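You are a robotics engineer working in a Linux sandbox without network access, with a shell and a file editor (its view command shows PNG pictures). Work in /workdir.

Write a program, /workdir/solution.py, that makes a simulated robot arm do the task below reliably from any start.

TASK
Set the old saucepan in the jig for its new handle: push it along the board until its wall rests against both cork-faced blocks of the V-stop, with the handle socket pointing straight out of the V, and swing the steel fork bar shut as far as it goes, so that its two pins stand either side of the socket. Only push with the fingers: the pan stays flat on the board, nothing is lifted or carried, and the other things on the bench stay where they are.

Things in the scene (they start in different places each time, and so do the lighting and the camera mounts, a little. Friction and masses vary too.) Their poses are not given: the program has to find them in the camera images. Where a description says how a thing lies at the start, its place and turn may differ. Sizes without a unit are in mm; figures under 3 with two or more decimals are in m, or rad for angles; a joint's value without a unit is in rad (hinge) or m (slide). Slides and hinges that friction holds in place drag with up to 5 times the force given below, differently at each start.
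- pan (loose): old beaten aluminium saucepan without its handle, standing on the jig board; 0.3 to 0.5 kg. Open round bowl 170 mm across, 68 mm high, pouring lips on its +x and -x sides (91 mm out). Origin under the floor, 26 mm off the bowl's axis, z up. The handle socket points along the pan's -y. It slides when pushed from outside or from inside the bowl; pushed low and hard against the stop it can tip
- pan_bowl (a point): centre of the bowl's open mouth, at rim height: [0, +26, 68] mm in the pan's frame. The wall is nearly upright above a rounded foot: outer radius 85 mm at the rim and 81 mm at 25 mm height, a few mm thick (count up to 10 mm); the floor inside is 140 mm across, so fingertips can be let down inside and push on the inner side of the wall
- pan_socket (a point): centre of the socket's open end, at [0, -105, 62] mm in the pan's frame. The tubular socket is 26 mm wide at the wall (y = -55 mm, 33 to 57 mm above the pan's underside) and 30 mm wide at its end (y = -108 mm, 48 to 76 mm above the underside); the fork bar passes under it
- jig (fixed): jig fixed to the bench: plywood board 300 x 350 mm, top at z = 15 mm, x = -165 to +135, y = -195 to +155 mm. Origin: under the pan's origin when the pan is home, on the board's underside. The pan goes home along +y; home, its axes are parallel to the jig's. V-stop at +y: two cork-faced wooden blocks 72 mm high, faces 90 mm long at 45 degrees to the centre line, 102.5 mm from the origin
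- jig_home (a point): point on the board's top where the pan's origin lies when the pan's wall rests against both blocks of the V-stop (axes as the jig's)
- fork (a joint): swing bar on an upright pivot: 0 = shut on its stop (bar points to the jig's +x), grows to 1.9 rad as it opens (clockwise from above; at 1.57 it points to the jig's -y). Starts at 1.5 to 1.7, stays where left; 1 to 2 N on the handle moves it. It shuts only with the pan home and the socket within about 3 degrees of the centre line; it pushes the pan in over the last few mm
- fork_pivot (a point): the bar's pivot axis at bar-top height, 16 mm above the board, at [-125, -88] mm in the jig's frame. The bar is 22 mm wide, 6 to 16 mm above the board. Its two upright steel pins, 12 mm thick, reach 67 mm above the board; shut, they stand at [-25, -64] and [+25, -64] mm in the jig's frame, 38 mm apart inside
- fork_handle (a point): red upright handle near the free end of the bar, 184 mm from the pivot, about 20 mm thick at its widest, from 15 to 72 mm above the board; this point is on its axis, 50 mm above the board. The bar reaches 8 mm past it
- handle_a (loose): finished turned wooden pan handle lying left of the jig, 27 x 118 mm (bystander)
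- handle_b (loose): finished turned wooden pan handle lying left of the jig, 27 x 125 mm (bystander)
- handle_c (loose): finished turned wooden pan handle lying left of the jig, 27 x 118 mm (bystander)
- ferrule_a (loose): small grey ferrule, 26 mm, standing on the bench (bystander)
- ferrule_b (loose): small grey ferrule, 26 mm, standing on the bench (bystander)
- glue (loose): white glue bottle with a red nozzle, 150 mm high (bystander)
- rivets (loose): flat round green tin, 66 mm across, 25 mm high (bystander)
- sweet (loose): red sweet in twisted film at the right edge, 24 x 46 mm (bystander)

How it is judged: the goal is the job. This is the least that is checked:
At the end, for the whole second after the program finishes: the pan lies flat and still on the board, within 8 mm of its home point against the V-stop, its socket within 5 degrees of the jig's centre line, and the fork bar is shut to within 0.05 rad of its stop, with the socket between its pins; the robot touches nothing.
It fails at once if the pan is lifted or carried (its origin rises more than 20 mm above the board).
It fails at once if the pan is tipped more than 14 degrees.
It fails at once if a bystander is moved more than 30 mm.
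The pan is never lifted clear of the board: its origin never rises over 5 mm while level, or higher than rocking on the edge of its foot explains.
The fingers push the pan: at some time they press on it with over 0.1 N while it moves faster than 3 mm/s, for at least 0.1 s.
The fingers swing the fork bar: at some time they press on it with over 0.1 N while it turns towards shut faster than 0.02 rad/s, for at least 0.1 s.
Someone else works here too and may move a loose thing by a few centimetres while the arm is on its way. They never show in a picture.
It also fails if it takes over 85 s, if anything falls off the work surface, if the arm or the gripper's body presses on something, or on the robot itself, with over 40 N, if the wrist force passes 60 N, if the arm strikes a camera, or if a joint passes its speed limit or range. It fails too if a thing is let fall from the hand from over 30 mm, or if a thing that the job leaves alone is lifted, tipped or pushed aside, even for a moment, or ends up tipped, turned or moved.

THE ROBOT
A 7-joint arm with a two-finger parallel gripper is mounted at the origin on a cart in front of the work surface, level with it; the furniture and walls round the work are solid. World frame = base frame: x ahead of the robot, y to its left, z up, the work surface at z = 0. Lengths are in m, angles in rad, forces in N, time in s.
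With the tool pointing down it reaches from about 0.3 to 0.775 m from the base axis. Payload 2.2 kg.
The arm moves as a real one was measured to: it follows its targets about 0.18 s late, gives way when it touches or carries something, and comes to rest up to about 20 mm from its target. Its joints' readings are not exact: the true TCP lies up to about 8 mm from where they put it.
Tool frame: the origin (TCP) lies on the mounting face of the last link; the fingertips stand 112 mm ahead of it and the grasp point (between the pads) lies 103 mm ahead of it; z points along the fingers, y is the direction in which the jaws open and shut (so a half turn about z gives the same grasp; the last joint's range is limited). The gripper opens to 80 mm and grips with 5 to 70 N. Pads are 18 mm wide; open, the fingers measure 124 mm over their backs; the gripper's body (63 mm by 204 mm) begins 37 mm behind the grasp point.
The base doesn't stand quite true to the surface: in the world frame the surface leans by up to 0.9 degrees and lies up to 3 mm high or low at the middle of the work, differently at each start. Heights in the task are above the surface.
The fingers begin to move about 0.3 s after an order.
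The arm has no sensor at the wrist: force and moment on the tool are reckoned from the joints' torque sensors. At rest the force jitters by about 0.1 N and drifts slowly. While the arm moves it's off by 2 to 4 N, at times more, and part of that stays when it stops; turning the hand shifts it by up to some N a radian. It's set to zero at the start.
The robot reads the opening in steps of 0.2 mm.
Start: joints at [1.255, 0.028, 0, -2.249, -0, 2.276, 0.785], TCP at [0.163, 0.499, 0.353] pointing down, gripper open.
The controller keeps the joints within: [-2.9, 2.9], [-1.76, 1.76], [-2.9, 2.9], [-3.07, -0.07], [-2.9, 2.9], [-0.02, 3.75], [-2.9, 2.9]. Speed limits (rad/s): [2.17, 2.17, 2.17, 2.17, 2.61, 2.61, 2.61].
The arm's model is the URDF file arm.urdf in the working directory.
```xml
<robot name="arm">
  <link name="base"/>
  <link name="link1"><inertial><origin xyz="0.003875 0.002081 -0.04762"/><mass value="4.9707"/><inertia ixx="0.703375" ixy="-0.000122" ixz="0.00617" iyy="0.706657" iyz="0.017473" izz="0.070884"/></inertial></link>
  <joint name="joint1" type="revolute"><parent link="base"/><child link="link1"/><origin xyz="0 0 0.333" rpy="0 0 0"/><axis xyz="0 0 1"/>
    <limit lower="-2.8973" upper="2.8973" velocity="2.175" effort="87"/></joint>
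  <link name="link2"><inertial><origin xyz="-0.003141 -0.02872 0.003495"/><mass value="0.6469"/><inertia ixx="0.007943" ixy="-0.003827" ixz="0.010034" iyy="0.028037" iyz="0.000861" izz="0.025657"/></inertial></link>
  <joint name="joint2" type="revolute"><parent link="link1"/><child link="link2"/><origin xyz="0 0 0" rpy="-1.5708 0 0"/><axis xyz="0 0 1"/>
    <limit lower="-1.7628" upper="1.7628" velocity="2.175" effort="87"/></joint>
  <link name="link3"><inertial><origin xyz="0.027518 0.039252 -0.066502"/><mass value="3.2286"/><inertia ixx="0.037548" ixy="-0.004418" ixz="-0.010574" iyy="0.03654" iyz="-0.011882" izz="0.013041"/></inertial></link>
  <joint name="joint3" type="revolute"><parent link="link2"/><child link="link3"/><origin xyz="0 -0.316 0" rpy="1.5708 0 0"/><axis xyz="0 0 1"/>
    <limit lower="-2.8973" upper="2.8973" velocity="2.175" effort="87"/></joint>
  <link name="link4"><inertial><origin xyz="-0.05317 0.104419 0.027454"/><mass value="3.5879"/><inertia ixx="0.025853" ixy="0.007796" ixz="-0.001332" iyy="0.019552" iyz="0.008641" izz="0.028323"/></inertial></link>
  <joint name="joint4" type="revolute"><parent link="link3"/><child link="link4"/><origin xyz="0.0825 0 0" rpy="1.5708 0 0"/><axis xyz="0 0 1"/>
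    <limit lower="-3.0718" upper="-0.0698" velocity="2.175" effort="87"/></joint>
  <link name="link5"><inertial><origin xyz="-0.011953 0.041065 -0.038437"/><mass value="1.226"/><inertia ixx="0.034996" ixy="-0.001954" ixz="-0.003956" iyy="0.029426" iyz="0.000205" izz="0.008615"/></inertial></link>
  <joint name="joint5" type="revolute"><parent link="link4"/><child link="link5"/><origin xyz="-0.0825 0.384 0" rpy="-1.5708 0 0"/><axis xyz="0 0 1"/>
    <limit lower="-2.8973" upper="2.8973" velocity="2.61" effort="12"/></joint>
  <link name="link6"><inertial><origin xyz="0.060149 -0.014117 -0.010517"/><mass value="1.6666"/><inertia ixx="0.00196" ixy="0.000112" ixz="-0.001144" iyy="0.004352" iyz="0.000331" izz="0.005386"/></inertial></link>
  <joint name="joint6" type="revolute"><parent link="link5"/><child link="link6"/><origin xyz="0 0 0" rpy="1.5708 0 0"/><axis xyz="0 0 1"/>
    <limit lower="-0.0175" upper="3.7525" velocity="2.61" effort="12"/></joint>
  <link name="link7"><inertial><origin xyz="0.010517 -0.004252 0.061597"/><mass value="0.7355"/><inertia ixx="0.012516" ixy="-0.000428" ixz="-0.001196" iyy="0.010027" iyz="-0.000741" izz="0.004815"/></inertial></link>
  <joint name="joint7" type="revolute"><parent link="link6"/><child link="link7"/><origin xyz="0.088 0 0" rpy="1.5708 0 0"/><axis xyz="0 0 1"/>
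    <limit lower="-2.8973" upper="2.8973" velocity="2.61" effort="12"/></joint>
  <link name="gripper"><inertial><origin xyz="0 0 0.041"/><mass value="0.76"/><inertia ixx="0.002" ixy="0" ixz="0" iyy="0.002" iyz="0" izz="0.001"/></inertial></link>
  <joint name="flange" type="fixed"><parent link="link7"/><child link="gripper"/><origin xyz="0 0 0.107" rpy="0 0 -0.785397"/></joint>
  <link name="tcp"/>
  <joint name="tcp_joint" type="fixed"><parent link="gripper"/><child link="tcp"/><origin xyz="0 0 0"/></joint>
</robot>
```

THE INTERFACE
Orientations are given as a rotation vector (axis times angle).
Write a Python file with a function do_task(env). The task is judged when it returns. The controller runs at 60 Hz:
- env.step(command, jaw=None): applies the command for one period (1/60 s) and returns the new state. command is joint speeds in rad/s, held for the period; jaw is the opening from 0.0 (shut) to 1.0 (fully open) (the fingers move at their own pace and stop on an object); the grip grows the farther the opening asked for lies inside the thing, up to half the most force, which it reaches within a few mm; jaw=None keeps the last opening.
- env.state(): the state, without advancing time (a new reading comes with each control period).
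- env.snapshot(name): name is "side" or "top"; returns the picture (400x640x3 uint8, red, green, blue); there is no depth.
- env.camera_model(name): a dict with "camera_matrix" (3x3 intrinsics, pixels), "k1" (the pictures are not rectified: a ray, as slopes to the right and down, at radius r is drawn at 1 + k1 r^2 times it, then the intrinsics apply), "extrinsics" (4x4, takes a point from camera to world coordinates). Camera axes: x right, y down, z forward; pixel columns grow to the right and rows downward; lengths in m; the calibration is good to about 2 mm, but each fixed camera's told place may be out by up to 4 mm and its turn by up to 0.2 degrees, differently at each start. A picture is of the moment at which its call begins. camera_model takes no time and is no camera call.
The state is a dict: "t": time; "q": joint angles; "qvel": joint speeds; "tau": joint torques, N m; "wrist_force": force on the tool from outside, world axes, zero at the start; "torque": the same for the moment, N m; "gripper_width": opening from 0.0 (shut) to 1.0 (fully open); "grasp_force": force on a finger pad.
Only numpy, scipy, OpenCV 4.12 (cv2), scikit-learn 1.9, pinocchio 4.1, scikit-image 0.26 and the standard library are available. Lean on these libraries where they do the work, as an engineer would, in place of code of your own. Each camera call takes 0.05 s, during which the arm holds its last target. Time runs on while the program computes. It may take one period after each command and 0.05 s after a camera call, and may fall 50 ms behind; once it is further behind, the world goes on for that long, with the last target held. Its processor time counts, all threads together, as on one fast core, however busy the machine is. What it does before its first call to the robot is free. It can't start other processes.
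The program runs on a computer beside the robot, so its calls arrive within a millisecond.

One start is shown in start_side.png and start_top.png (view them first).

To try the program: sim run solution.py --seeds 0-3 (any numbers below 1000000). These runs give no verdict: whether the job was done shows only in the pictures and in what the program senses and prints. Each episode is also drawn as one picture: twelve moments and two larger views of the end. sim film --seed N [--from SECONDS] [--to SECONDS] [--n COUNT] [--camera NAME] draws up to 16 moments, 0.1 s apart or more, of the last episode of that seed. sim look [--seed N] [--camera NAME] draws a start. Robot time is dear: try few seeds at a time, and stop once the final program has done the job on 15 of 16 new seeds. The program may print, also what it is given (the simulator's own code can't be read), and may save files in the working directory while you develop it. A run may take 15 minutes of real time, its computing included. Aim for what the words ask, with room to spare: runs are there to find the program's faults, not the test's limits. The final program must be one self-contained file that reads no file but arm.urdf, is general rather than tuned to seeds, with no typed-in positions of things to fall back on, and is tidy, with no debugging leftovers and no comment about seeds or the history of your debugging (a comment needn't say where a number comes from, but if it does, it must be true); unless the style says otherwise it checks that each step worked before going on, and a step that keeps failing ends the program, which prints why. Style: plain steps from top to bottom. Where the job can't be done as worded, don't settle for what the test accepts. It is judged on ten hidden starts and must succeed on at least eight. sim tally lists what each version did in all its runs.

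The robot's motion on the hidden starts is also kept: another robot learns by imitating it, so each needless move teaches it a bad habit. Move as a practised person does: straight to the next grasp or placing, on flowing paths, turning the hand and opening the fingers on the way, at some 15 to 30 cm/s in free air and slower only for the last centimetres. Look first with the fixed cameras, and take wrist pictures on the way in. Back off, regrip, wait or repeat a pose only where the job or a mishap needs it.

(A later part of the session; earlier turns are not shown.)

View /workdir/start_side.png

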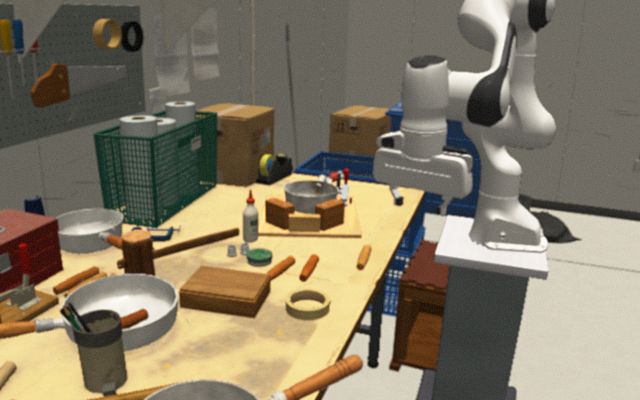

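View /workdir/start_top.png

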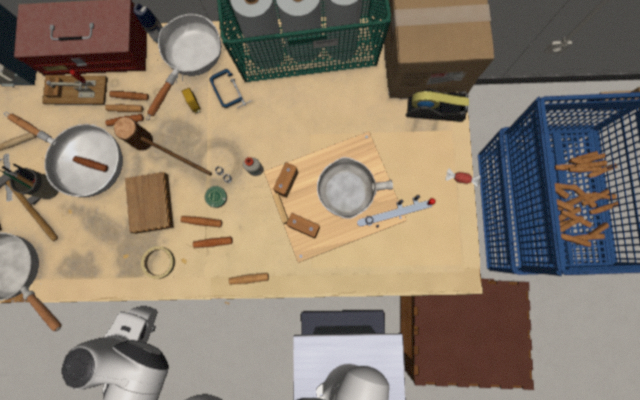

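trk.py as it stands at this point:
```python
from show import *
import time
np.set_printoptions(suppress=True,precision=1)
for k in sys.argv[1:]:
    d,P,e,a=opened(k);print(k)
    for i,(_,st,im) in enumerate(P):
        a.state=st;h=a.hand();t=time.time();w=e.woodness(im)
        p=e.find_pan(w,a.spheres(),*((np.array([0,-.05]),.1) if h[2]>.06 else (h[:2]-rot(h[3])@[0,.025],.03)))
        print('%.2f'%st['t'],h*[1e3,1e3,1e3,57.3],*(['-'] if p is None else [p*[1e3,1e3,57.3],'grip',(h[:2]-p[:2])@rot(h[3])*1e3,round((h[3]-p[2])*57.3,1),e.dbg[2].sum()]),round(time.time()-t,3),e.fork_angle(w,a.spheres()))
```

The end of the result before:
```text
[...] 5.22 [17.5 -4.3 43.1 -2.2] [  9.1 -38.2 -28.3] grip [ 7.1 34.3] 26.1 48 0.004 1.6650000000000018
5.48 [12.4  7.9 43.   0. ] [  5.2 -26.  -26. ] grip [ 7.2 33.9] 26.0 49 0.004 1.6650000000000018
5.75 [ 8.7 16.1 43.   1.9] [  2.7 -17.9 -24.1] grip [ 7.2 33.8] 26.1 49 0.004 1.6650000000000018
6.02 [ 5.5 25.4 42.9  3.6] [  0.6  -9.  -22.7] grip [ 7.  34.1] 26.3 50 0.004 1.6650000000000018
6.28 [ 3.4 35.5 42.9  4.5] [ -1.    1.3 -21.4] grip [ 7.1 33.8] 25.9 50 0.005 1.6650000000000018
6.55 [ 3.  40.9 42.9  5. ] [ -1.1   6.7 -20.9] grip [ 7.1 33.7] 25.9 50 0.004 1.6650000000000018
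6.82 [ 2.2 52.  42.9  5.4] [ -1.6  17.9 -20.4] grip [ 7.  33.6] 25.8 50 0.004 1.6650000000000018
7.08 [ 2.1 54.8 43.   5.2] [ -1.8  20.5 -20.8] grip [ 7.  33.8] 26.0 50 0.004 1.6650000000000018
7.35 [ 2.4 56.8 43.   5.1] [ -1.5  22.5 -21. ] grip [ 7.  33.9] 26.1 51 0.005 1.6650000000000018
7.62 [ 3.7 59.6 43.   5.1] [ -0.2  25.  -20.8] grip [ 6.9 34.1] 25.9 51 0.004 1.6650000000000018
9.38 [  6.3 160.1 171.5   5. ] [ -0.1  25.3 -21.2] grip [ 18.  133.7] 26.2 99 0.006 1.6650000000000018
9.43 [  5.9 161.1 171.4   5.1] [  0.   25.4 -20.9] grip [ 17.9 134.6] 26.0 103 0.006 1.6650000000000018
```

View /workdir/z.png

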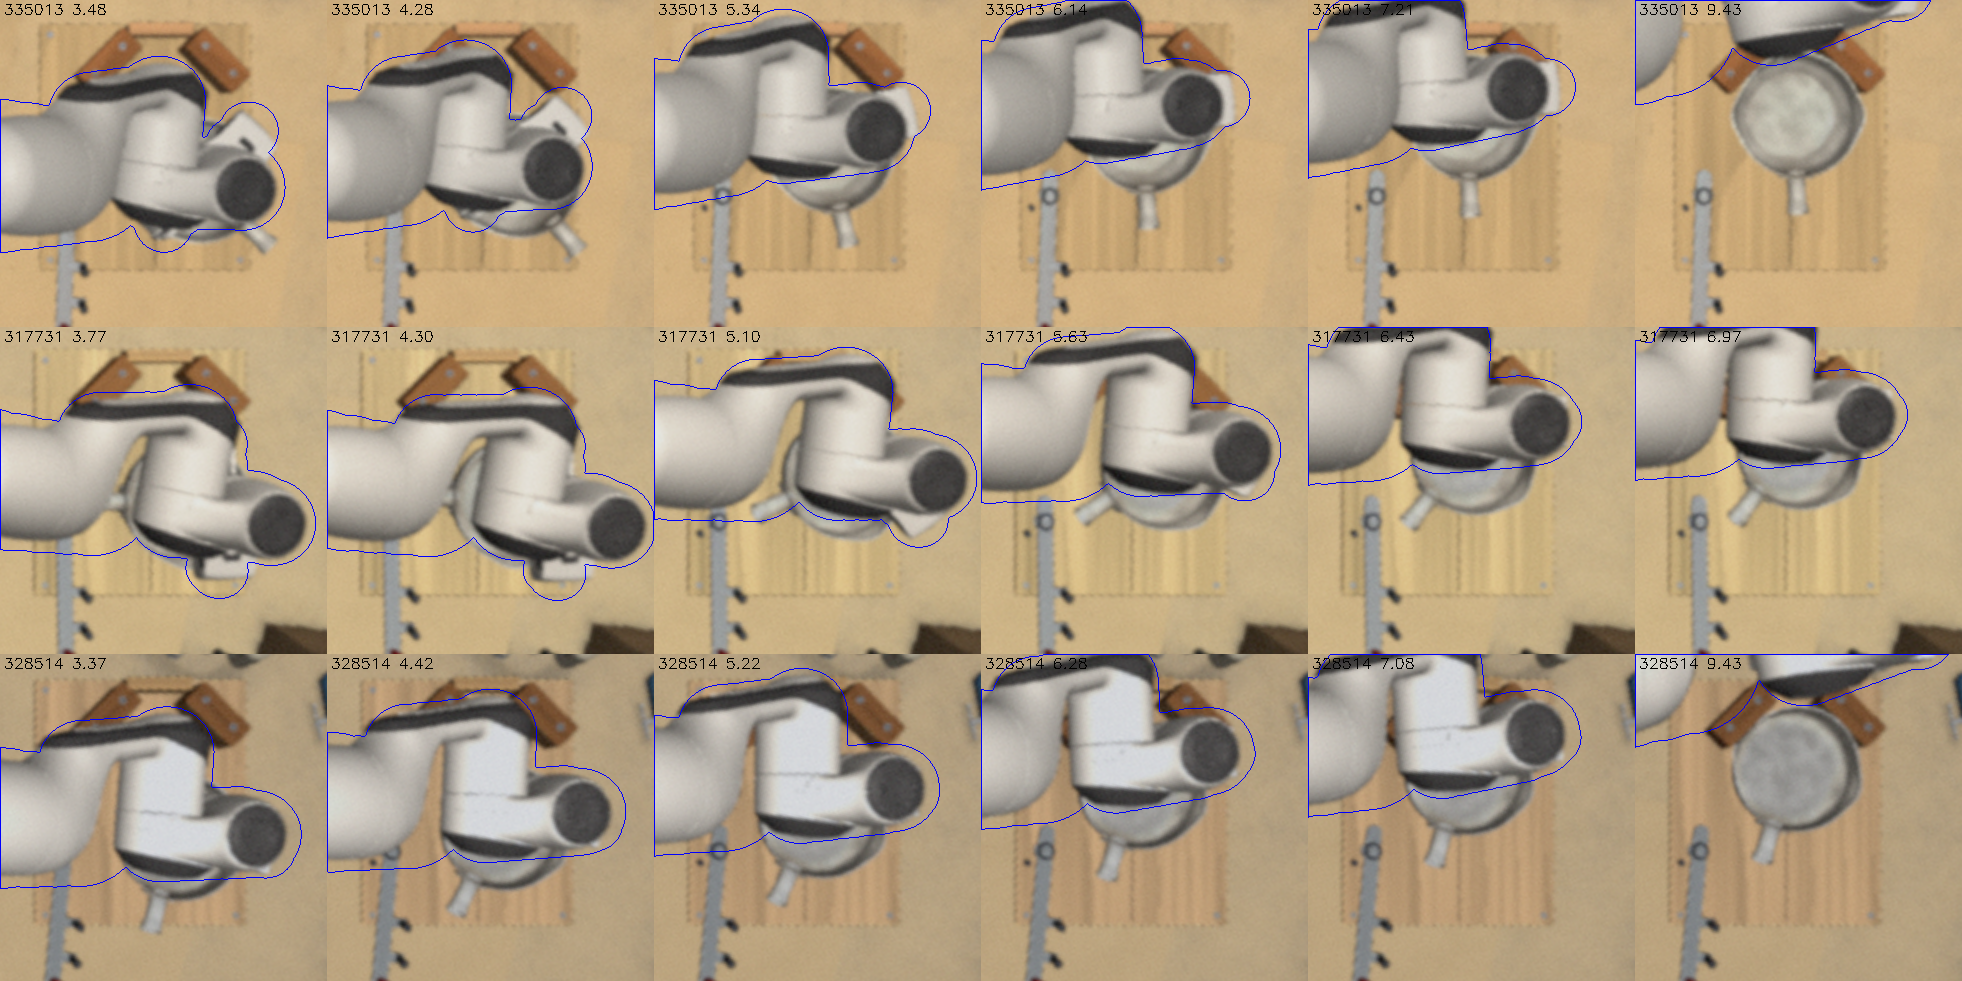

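```bash
cd /workdir; cat > p_exp.py <<'E'

def do_task(env):
    pic=env.snapshot("top").astype('f4');eyes=Eyes(pic,env.camera_model("top"));arm=Arm(env,eyes.jig)
    pan=eyes.find_pan(eyes.woodness(pic),arm.spheres(),np.array([0,-.05]),.12);dbg(arm,pan)
    Z=.040;xy=pan[:2]+rot(pan[2])@[0,.005];tl=0
    def go(g):
        nonlocal tl
        arm.step(g,1)
        if arm.state['t']-tl>.25: tl=arm.state['t'];env.snapshot('top')
    for g in arm.route([[*(xy+[-.1,.15]),.19,pan[2]],[*xy,.11,pan[2]],[*xy,Z,pan[2]]]): go(g)
    for L,A,b in((.042,0,0),(.018,35,25),(.024,-70,-25),(.006,35,25),(.02,30,0)):
        T=max(L/.03,abs(A)/30);t=0
        while t<T:
            dt=arm.elapsed();t+=dt;g=arm.goal;c=g[:2]-rot(g[3])@[0,.034]+rot(g[3]+np.radians(b))@[0,L*dt/T];th=g[3]+np.radians(A)*dt/T
            go(np.r_[c+rot(th)@[0,.034],Z,th])
        dbg(arm,L,A)
E
cat p_head.py p_arm.py p_exp.py p_dev.py > exp.py; sim run exp.py --seeds 6,39,15 | tee out.txt; OMP_NUM_THREADS=1 python trk.py $(awk '/^ *log/{print $2}' out.txt)
```

```text
seed 6: ran (12.09 s, 0.09 s of it while the program computed)
  peaks (forces smoothed over 0.04 s; joint_speed as a share of its limit): {'wrist_N': 1.73, 'joint_speed': 0.4}
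  printed:
    0.14 [ 35.3 -78.1  -1.2]
    4.91 0.042 0
    6.08 0.018 35
    8.43 0.024 -70
    9.64 0.006 35
    10.64 0.02 30
    log 334872
seed 39: ran (12.13 s, 0.15 s of it while the program computed)
  peaks (forces smoothed over 0.04 s; joint_speed as a share of its limit): {'wrist_N': 5.53, 'joint_speed': 0.38}
  printed:
    0.13 [ -2.9 -87.6  -2.7]
    4.92 0.042 0
    6.08 0.018 35
    8.43 0.024 -70
    9.62 0.006 35
    10.62 0.02 30
    log 310590
seed 15: ran (12.14 s, 0.09 s of it while the program computed)
  peaks (forces smoothed over 0.04 s; joint_speed as a share of its limit): {'wrist_N': 5.68, 'joint_speed': 0.38}
  printed:
    0.14 [  1.4 -69.4   2.5]
    4.97 0.042 0
    6.17 0.018 35
    8.57 0.024 -70
    9.74 0.006 35
    10.74 0.02 30
    log 311460
seed 6 drawn, picture: /workdir/pics/film_15_6.png
seed 15 drawn, picture: /workdir/pics/film_15_15.png
seed 39 drawn, picture: /workdir/pics/film_15_39.png
3 run
334872
0.00 [-262.5  533.6  218.7  -34.3] [ 35.3 -78.1  -1.2] grip [-590.6  337.7] -33.0 103 0.006 1.6300000000000017
0.26 [-262.5  533.6  218.6  -34.3] [ 35.2 -78.2  -1. ] grip [-590.6  337.8] -33.2 103 0.006 1.6300000000000017
0.53 [-255.2  523.4  214.   -32.9] [ 35.2 -78.3  -1.2] grip [-570.8  347.1] -31.8 103 0.006 1.6300000000000017
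0.79 [-226.3  464.5  210.8  -29.3] [ 35.2 -78.1  -1.3] grip [-493.3  345.5] -28.0 103 0.005 1.6300000000000017
1.04 [-201.6  396.9  209.3  -24.7] [ 35.3 -78.2  -1.5] grip [-413.7  332.7] -23.2 103 0.006 1.6300000000000017
1.31 [-175.8  330.3  204.1  -19.5] [ 35.3 -78.1  -1.1] grip [-335.4  314.4] -18.4 103 0.005 1.6300000000000017
1.57 [-145.5  260.8  202.1  -14.7] [ 35.5 -78.   -1.4] grip [-261.1  281.8] -13.3 103 0.005 1.6300000000000017
1.84 [-121.5  194.6  199.3   -9.7] [ 35.2 -78.2  -1.5] grip [-200.6  242.4] -8.2 103 0.005 1.6300000000000017
2.11 [-91.8 126.8 194.5  -4.9] [ 35.3 -78.1  -1.2] grip [-144.1  193.3] -3.7 103 0.005 1.6300000000000017
2.38 [-61.8  62.2 187.1  -1.2] [ 35.3 -78.3  -1.4] grip [-100.   138.5] 0.2 96 0.005 1.6300000000000017
2.64 [-24.3   6.9 156.9  -0.8] [ 35.2 -78.8  -1. ] grip [-60.7  84.8] 0.1 65 0.005 1.6300000000000017
2.91 [ 14.1 -48.7 122.8  -1.1] [ 35.3 -78.2  -1. ] grip [-21.8  29.1] -0.0 42 0.005 1.6300000000000017
3.17 [ 35.  -80.2  92.   -1.5] - 0.005 1.6300000000000017
3.44 [ 36.9 -71.3  48.2  -0.7] [ 35.5 -78.3  -1.3] grip [1.4 7. ] 0.5 39 0.004 1.6300000000000017
3.71 [ 35.4 -72.3  35.5  -1.1] [ 35.8 -78.6  -1.4] grip [-0.5  6.3] 0.2 42 0.004 1.6300000000000017
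3.98 [ 38.2 -66.6  38.4  -1.4] [ 35.4 -78.4  -1.3] grip [ 2.5 11.8] -0.1 43 0.004 1.6300000000000017
4.24 [ 38.2 -55.2  38.5  -1.2] [ 33.9 -75.9  -3.8] grip [ 3.9 20.8] 2.7 45 0.004 1.6300000000000017
4.51 [ 37.1 -50.6  39.9  -1.3] [ 31.7 -73.2  -5.4] grip [ 4.8 22.7] 4.1 45 0.004 1.6300000000000017
4.78 [ 36.8 -39.2  39.7  -1.2] [ 27.9 -67.4 -10.5] grip [ 8.4 28.4] 9.3 44 0.004 1.6300000000000017
5.04 [ 36.7 -32.9  39.8  -1.1] [ 25.9 -63.6 -13.8] grip [10.2 30.9] 12.7 45 0.004 1.6300000000000017
5.31 [ 32.  -27.6  39.9   4.8] [ 23.4 -60.5 -10.4] grip [11.3 32. ] 15.2 46 0.004 1.6300000000000017
5.58 [ 23.3 -25.5  40.1  13.2] [ 21.1 -57.9  -5.1] grip [ 9.6 31. ] 18.3 46 0.004 1.6300000000000017
5.84 [ 16.2 -24.   39.9  21.4] [ 20.2 -55.4  -0. ] grip [ 7.8 30.6] 21.4 45 0.004 1.6300000000000017
6.11 [  8.8 -23.   39.8  29.6] [ 19.3 -52.8   4.2] grip [ 5.6 31.1] 25.4 46 0.004 1.6300000000000017
6.38 [  5.4 -22.4  39.8  31.3] [ 18.5 -51.6   4.3] grip [ 3.9 31.8] 27.0 45 0.004 1.6300000000000017
6.64 [  8.3 -14.6  40.7  23.1] [ 16.1 -47.1  -3.5] grip [ 5.6 33. ] 26.6 45 0.004 1.6300000000000017
6.91 [ 13.6 -11.1  42.6  14.8] [ 16.5 -43.9  -8.3] grip [ 5.6 32.4] 23.1 47 0.004 1.6300000000000017
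7.17 [19.8 -9.8 40.5  6.5] [ 16.7 -41.3 -12.9] grip [ 6.7 30.9] 19.3 47 0.004 1.6300000000000017
7.44 [26.5 -4.1 40.3 -1.7] [ 17.2 -36.5 -21.3] grip [ 8.4 32.6] 19.7 48 0.004 1.6300000000000017
7.71 [32.4 -4.6 40.1 -9.9] [ 17.7 -34.3 -24.9] grip [ 9.4 31.8] 14.9 47 0.004 1.6300000000000017
7.97 [ 39.1  -3.4  40.1 -18.1] [ 18.9 -31.1 -29.6] grip [10.6 32.6] 11.5 46 0.004 1.6300000000000017
8.24 [ 45.5  -2.3  40.  -26.1] [ 21.2 -27.1 -36.3] grip [10.9 33. ] 10.2 44 0.004 1.6300000000000017
8.51 [ 52.   -3.4  40.1 -34.2] [ 24.3 -25.3 -43.7] grip [10.6 33.7] 9.6 43 0.004 1.6300000000000017
8.78 [ 53.2  -2.8  40.  -33.3] [ 25.6 -24.2 -44.2] grip [11.4 33.1] 11.0 43 0.004 1.6300000000000017
9.04 [ 51.1   1.5  38.  -24.5] [ 26.8 -23.4 -42.1] grip [11.7 32.7] 17.6 45 0.004 1.6300000000000017
9.31 [ 45.4   4.9  38.6 -16.3] [ 26.7 -23.  -41. ] grip [10.2 32. ] 24.7 45 0.004 1.6300000000000017
9.57 [39.4  7.1 40.7 -8. ] [ 26.7 -23.  -40.9] grip [ 8.4 31.5] 32.9 47 0.004 1.6300000000000017
9.84 [33.2  9.3 38.7  0.2] [ 26.6 -23.  -40.9] grip [ 6.7 32.3] 41.1 47 0.004 1.6300000000000017
10.11 [28.5 14.3 40.   8.4] [ 27.1 -21.2 -39.4] grip [ 6.5 34.9] 47.8 48 0.004 1.6300000000000017
10.38 [22.4 17.8 40.2 16.5] [ 25.9 -16.8 -32.5] grip [ 6.5 34.2] 49.1 48 0.004 1.6300000000000017
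10.64 [16.1 21.6 40.1 24.6] [ 24.6 -11.3 -24.6] grip [ 5.9 33.4] 49.2 46 0.004 1.6300000000000017
10.69 [14.8 22.2 40.1 26.3] [ 24.3 -10.3 -23. ] grip [ 5.8 33.4] 49.3 47 0.004 1.6300000000000017
310590
0.00 [-345.8  498.8  220.5  -33.1] [ -2.9 -87.6  -2.7] grip [-607.3  304.4] -30.4 103 0.005 1.7000000000000017
0.27 [-345.8  498.8  220.5  -33.1] [ -2.9 -87.7  -3.5] grip [-607.4  304.5] -29.5 103 0.005 1.7000000000000017
0.52 [-337.5  489.3  216.   -31.8] [ -3.1 -87.9  -3.5] grip [-588.4  314.2] -28.3 103 0.005 1.7000000000000017
0.78 [-302.8  432.6  212.5  -28.4] [ -2.9 -87.8  -3.3] grip [-511.3  315.1] -25.1 103 0.005 1.7000000000000017
1.03 [-271.4  367.9  210.7  -24.2] [ -2.9 -87.6  -3.4] grip [-431.6  305.6] -20.8 103 0.005 1.7000000000000017
1.30 [-238.4  305.2  205.2  -19.4] [ -3.  -87.7  -2.6] grip [-352.4  292.6] -16.8 103 0.006 1.7000000000000017
1.57 [-202.6  237.8  204.   -14.9] [ -2.9 -87.7  -3.7] grip [-276.9  263. ] -11.3 103 0.005 1.7000000000000017
1.83 [-170.   176.2  198.7  -10.3] [ -2.8 -87.9  -3.2] grip [-211.8  230. ] -7.1 103 0.005 1.7050000000000018
2.10 [-132.1  111.   193.9   -5.8] [ -2.9 -87.7  -2.8] grip [-148.8  184.6] -3.1 103 0.005 1.7000000000000017
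2.37 [-97.4  49.4 185.   -2.6] [ -2.9 -87.9  -2.7] grip [-100.6  132.9] 0.1 96 0.005 1.7000000000000017
2.63 [-59.6  -6.  153.1  -2.4] [ -3.5 -88.8  -3.2] grip [-59.5  80.4] 0.9 63 0.006 1.7000000000000017
2.90 [-21.9 -61.8 120.1  -2.6] [ -4.  -88.6  -3. ] grip [-19.1  26. ] 0.4 40 0.005 1.7000000000000017
3.17 [ -2.2 -89.7  88.5  -2.9] - 0.005 1.7000000000000017
3.43 [ -0.8 -80.5  46.3  -2.2] [ -3.1 -88.3  -3.6] grip [2.  7.8] 1.4 39 0.004 1.7000000000000017
3.70 [ -2.  -82.1  35.9  -2.6] [ -3.1 -87.7  -2.7] grip [0.8 5.7] 0.1 39 0.004 1.7000000000000017
3.97 [  0.1 -76.   37.9  -2.8] [ -3.7 -88.3  -3.2] grip [ 3.3 12.4] 0.4 41 0.004 1.7000000000000017
4.22 [  0.7 -64.2  38.2  -2.6] [ -4.1 -88.1  -3.4] grip [ 3.8 24.1] 0.8 43 0.004 1.7000000000000017
4.48 [ -0.2 -61.2  40.1  -2.7] [ -5.4 -86.8  -4.2] grip [ 4.  25.9] 1.5 44 0.004 1.7000000000000017
4.75 [ -0.2 -49.7  40.   -2.7] [ -8.7 -80.2  -9.2] grip [ 7.1 30.9] 6.5 45 0.004 1.7000000000000017
5.02 [ -0.5 -43.1  40.   -2.7] [ -9.4 -74.2 -10.5] grip [ 7.5 31.5] 7.8 46 0.004 1.7000000000000017
5.28 [ -3.9 -37.4  40.    2.3] [-10.9 -69.2  -5.9] grip [ 8.3 31.5] 8.1 47 0.004 1.7000000000000017
5.55 [-12.1 -33.7  39.8  10.8] [-14.4 -65.4   2.4] grip [ 8.2 30.7] 8.5 48 0.004 1.7000000000000017
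5.82 [-19.4 -32.6  39.8  19. ] [-17.8 -64.8   7.7] grip [ 8.9 31. ] 11.3 46 0.004 1.7000000000000017
6.08 [-26.9 -31.4  39.8  27.1] [-20.2 -64.4  12. ] grip [ 9.  32.4] 15.2 44 0.004 1.7000000000000017
6.35 [-31.8 -30.6  39.8  30.6] [-23.2 -62.7  15.8] grip [ 9. 32.] 14.7 43 0.004 1.7000000000000017
6.62 [-29.6 -24.6  40.9  22.6] [-25.2 -58.2   9.6] grip [ 8.9 32.7] 13.1 46 0.004 1.7000000000000017
6.88 [-23.9 -19.2  42.   14.4] [-24.8 -54.5   2.1] grip [ 9.6 34. ] 12.3 49 0.004 1.7000000000000017
7.15 [-17.2 -18.1  42.    6.1] [-22.6 -53.6  -6.4] grip [ 9.1 34.7] 12.5 48 0.004 1.7000000000000017
7.42 [-10.6 -14.8  42.1  -2.2] [-20.8 -49.6 -14.5] grip [ 8.9 35.2] 12.3 49 0.004 1.7000000000000017
7.68 [ -4.1 -12.1  42.1 -10.4] [-18.7 -45.4 -22.6] grip [ 8.4 35.4] 12.2 48 0.004 1.7050000000000018
7.95 [  2.9 -11.3  42.  -18.5] [-16.6 -38.5 -34.2] grip [ 9.8 31.9] 15.7 45 0.004 1.7000000000000017
8.22 [  9.4 -12.   41.6 -26.6] [-13.  -29.9 -47.4] grip [12.  26.1] 20.8 42 0.004 1.7000000000000017
8.48 [ 15.6 -12.4  41.3 -34.6] - 0.003 1.7050000000000018
8.75 [ 17.3 -13.3  40.8 -35.6] - 0.003 1.7000000000000017
9.02 [ 11.3  -8.3  35.  -26.9] - 0.003 1.7000000000000017
9.28 [  9.1  -3.4  32.3 -18.6] - 0.003 1.7000000000000017
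9.55 [  3.3  -3.1  36.  -10.5] - 0.003 1.7000000000000017
9.82 [-2.9 -0.8 36.1 -2.2] [ -5.  -21.4 -58.4] grip [ 1.3 20.7] 56.2 47 0.004 1.7000000000000017
10.08 [-7.   5.7 38.5  6.1] [ -4.8 -21.4 -59.1] grip [ 0.7 27.2] 65.2 47 0.004 1.7000000000000017
10.35 [-13.2   9.1  39.   14.2] [ -4.7 -21.4 -59.2] grip [-0.7 31.7] 73.4 49 0.004 1.7000000000000017
10.62 [-18.1  13.3  39.2  22.2] [ -6.4 -21.7 -55.9] grip [ 2.4 36.9] 78.1 50 0.004 1.7000000000000017
10.67 [-19.5  14.   39.2  23.8] [ -7.  -20.6 -55.7] grip [ 2.6 36.7] 79.6 50 0.004 1.7000000000000017
311460
0.00 [-367.6  530.4  226.3  -27.6] [  1.4 -69.4   2.5] grip [-604.8  360.6] -30.1 103 0.006 1.5950000000000015
0.26 [-367.6  530.4  226.3  -27.6] [  1.5 -69.3   2.9] grip [-604.9  360.5] -30.5 103 0.006 1.5950000000000015
0.53 [-359.   521.   221.5  -26.4] [  1.6 -69.2   3. ] grip [-585.2  368.7] -29.4 103 0.005 1.5950000000000015
0.79 [-322.3  466.1  217.5  -23.2] [  1.4 -69.2   3.5] grip [-508.2  364.9] -26.7 103 0.005 1.5950000000000015
1.04 [-288.7  402.2  215.2  -19.2] [  1.4 -69.5   3.4] grip [-428.9  350.3] -22.6 103 0.005 1.5950000000000015
1.31 [-253.9  339.6  209.1  -14.6] [  1.4 -69.3   2.7] grip [-350.3  331.2] -17.4 103 0.005 1.5950000000000015
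1.57 [-214.7  274.4  206.5  -10.4] [  1.4 -69.3   2.3] grip [-274.7  298.9] -12.7 103 0.005 1.5950000000000015
1.84 [-181.9  212.1  202.3   -6.1] [  1.5 -69.3   2.7] grip [-212.   260.4] -8.8 103 0.005 1.5950000000000015
2.11 [-142.5  148.8  196.6   -1.8] [  1.5 -69.2   2.3] grip [-150.9  213.2] -4.1 103 0.005 1.5950000000000015
2.38 [-104.9   87.   190.2    2.1] [  1.4 -69.1   2.5] grip [-100.6  159.9] -0.4 103 0.005 1.5950000000000015
2.64 [-67.8  29.3 166.3   2.9] [  1.  -70.5   2.8] grip [-63.7 103.2] 0.1 69 0.005 1.5950000000000015
2.91 [-29.4 -25.7 130.    2.7] [  0.3 -70.2   3.2] grip [-27.6  45.8] -0.5 43 0.005 1.5950000000000015
3.17 [ -1.5 -69.1 101.9   2.3] - 0.005 1.5950000000000015
3.44 [  3.7 -64.6  58.7   2.7] [  1.2 -69.4   2.7] grip [2.7 4.7] 0.0 34 0.004 1.5950000000000015
3.71 [  1.  -62.8  34.7   2.8] [  1.  -69.3   2.7] grip [0.3 6.5] 0.2 39 0.004 1.5950000000000015
3.98 [  3.  -60.   37.9   2.4] [  1.1 -69.5   2.6] grip [2.3 9.3] -0.2 40 0.004 1.5950000000000015
4.24 [  3.2 -47.3  37.7   2.6] [ -0.4 -68.    1.3] grip [ 4.5 20.6] 1.3 43 0.004 1.5950000000000015
4.51 [  1.7 -43.   39.6   2.5] [ -2.8 -66.    0.5] grip [ 5.5 22.8] 2.0 42 0.004 1.5950000000000015
4.78 [  0.4 -32.9  39.6   2.5] [ -6.1 -59.5  -3.4] grip [ 7.6 26.3] 5.9 44 0.004 1.5950000000000015
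5.04 [ -0.2 -25.2  39.8   2.5] [ -6.7 -51.8  -3.3] grip [ 7.7 26.3] 5.8 43 0.004 1.5950000000000015
5.31 [ -3.1 -19.4  39.7   6.4] [ -7.7 -45.8   0.2] grip [ 7.5 25.8] 6.2 44 0.004 1.5950000000000015
5.58 [-11.6 -17.3  39.9  15. ] [-11.5 -44.    7.1] grip [ 6.8 25.8] 7.9 45 0.004 1.5950000000000015
5.84 [-19.2 -16.2  39.8  23.1] [-15.2 -42.6  12.9] grip [ 6.7 25.8] 10.2 44 0.004 1.5950000000000015
6.11 [-26.7 -15.2  39.8  31.3] [-18.2 -40.9  18.6] grip [ 6.1 26.4] 12.7 41 0.004 1.5950000000000015
6.38 [-32.3 -15.2  39.8  36.7] [-20.4 -40.1  23.4] grip [ 5.3 27.1] 13.3 40 0.004 1.5950000000000015
6.64 [-31.9 -12.2  39.8  31.2] [-23.1 -37.9  19.4] grip [ 5.8 26.5] 11.9 42 0.004 1.5950000000000015
6.91 [-28.1  -3.6  41.7  22.8] [-24.  -31.7  12.2] grip [ 7.1 27.5] 10.6 46 0.004 1.5950000000000015
7.17 [-22.8  -2.5  42.   14.4] [-23.4 -31.1   9.7] grip [ 7.7 27.6] 4.7 45 0.004 1.5950000000000015
7.44 [-15.8   1.8  41.6   6.2] [-20.9 -26.8   1.6] grip [ 8.2 27.8] 4.6 44 0.004 1.5950000000000015
7.71 [-9.4  5.1 41.6 -2. ] [-18.6 -22.6  -6.4] grip [ 8.2 28. ] 4.4 43 0.004 1.5950000000000015
7.97 [ -3.1   5.7  41.5 -10.2] [-17.1 -20.9 -14.2] grip [ 9.  28.6] 4.0 43 0.004 1.5950000000000015
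8.24 [  3.3   7.3  41.5 -18.4] [-13.7 -17.3 -23. ] grip [ 8.4 28.8] 4.6 42 0.004 1.5950000000000015
8.51 [  9.9   7.7  41.5 -26.4] [-11.3 -14.7 -30.9] grip [ 9.  29.5] 4.5 42 0.004 1.5950000000000015
8.78 [ 14.2   7.3  40.7 -31.8] [ -8.2 -12.5 -36.9] grip [ 8.6 28.6] 5.1 40 0.004 1.5950000000000015
9.04 [ 13.9   8.7  40.2 -26.4] [ -6.1 -12.7 -32.3] grip [ 8.4 28.1] 5.9 40 0.004 1.5950000000000015
9.31 [ 11.5  12.8  39.6 -17.7] [ -4.1 -10.9 -24. ] grip [ 7.6 27.3] 6.2 42 0.004 1.5950000000000015
9.57 [ 4.8 16.6 39.7 -9.4] [ -7.5  -8.8 -15.7] grip [ 7.9 27.1] 6.3 43 0.004 1.5950000000000015
9.84 [-3.7 17.6 36.8 -1.2] [-11.2  -7.1  -8.5] grip [ 7.  24.8] 7.4 44 0.004 1.5950000000000015
10.11 [-9.5 21.7 36.8  7.1] [-13.2  -3.7  -2.2] grip [ 6.8 24.8] 9.3 45 0.004 1.5950000000000015
10.38 [-14.7  26.9  39.3  15.3] [-13.9  -1.4   1.2] grip [ 6.7 27.5] 14.1 45 0.004 1.5950000000000015
10.64 [-20.9  29.4  39.2  23.4] [-15.   -0.2   3. ] grip [ 6.2 29.5] 20.4 44 0.004 1.5950000000000015
10.74 [-23.8  29.9  39.   26.5] [-15.9   0.9   5.7] grip [ 5.9 29.5] 20.8 44 0.004 1.5950000000000015
```

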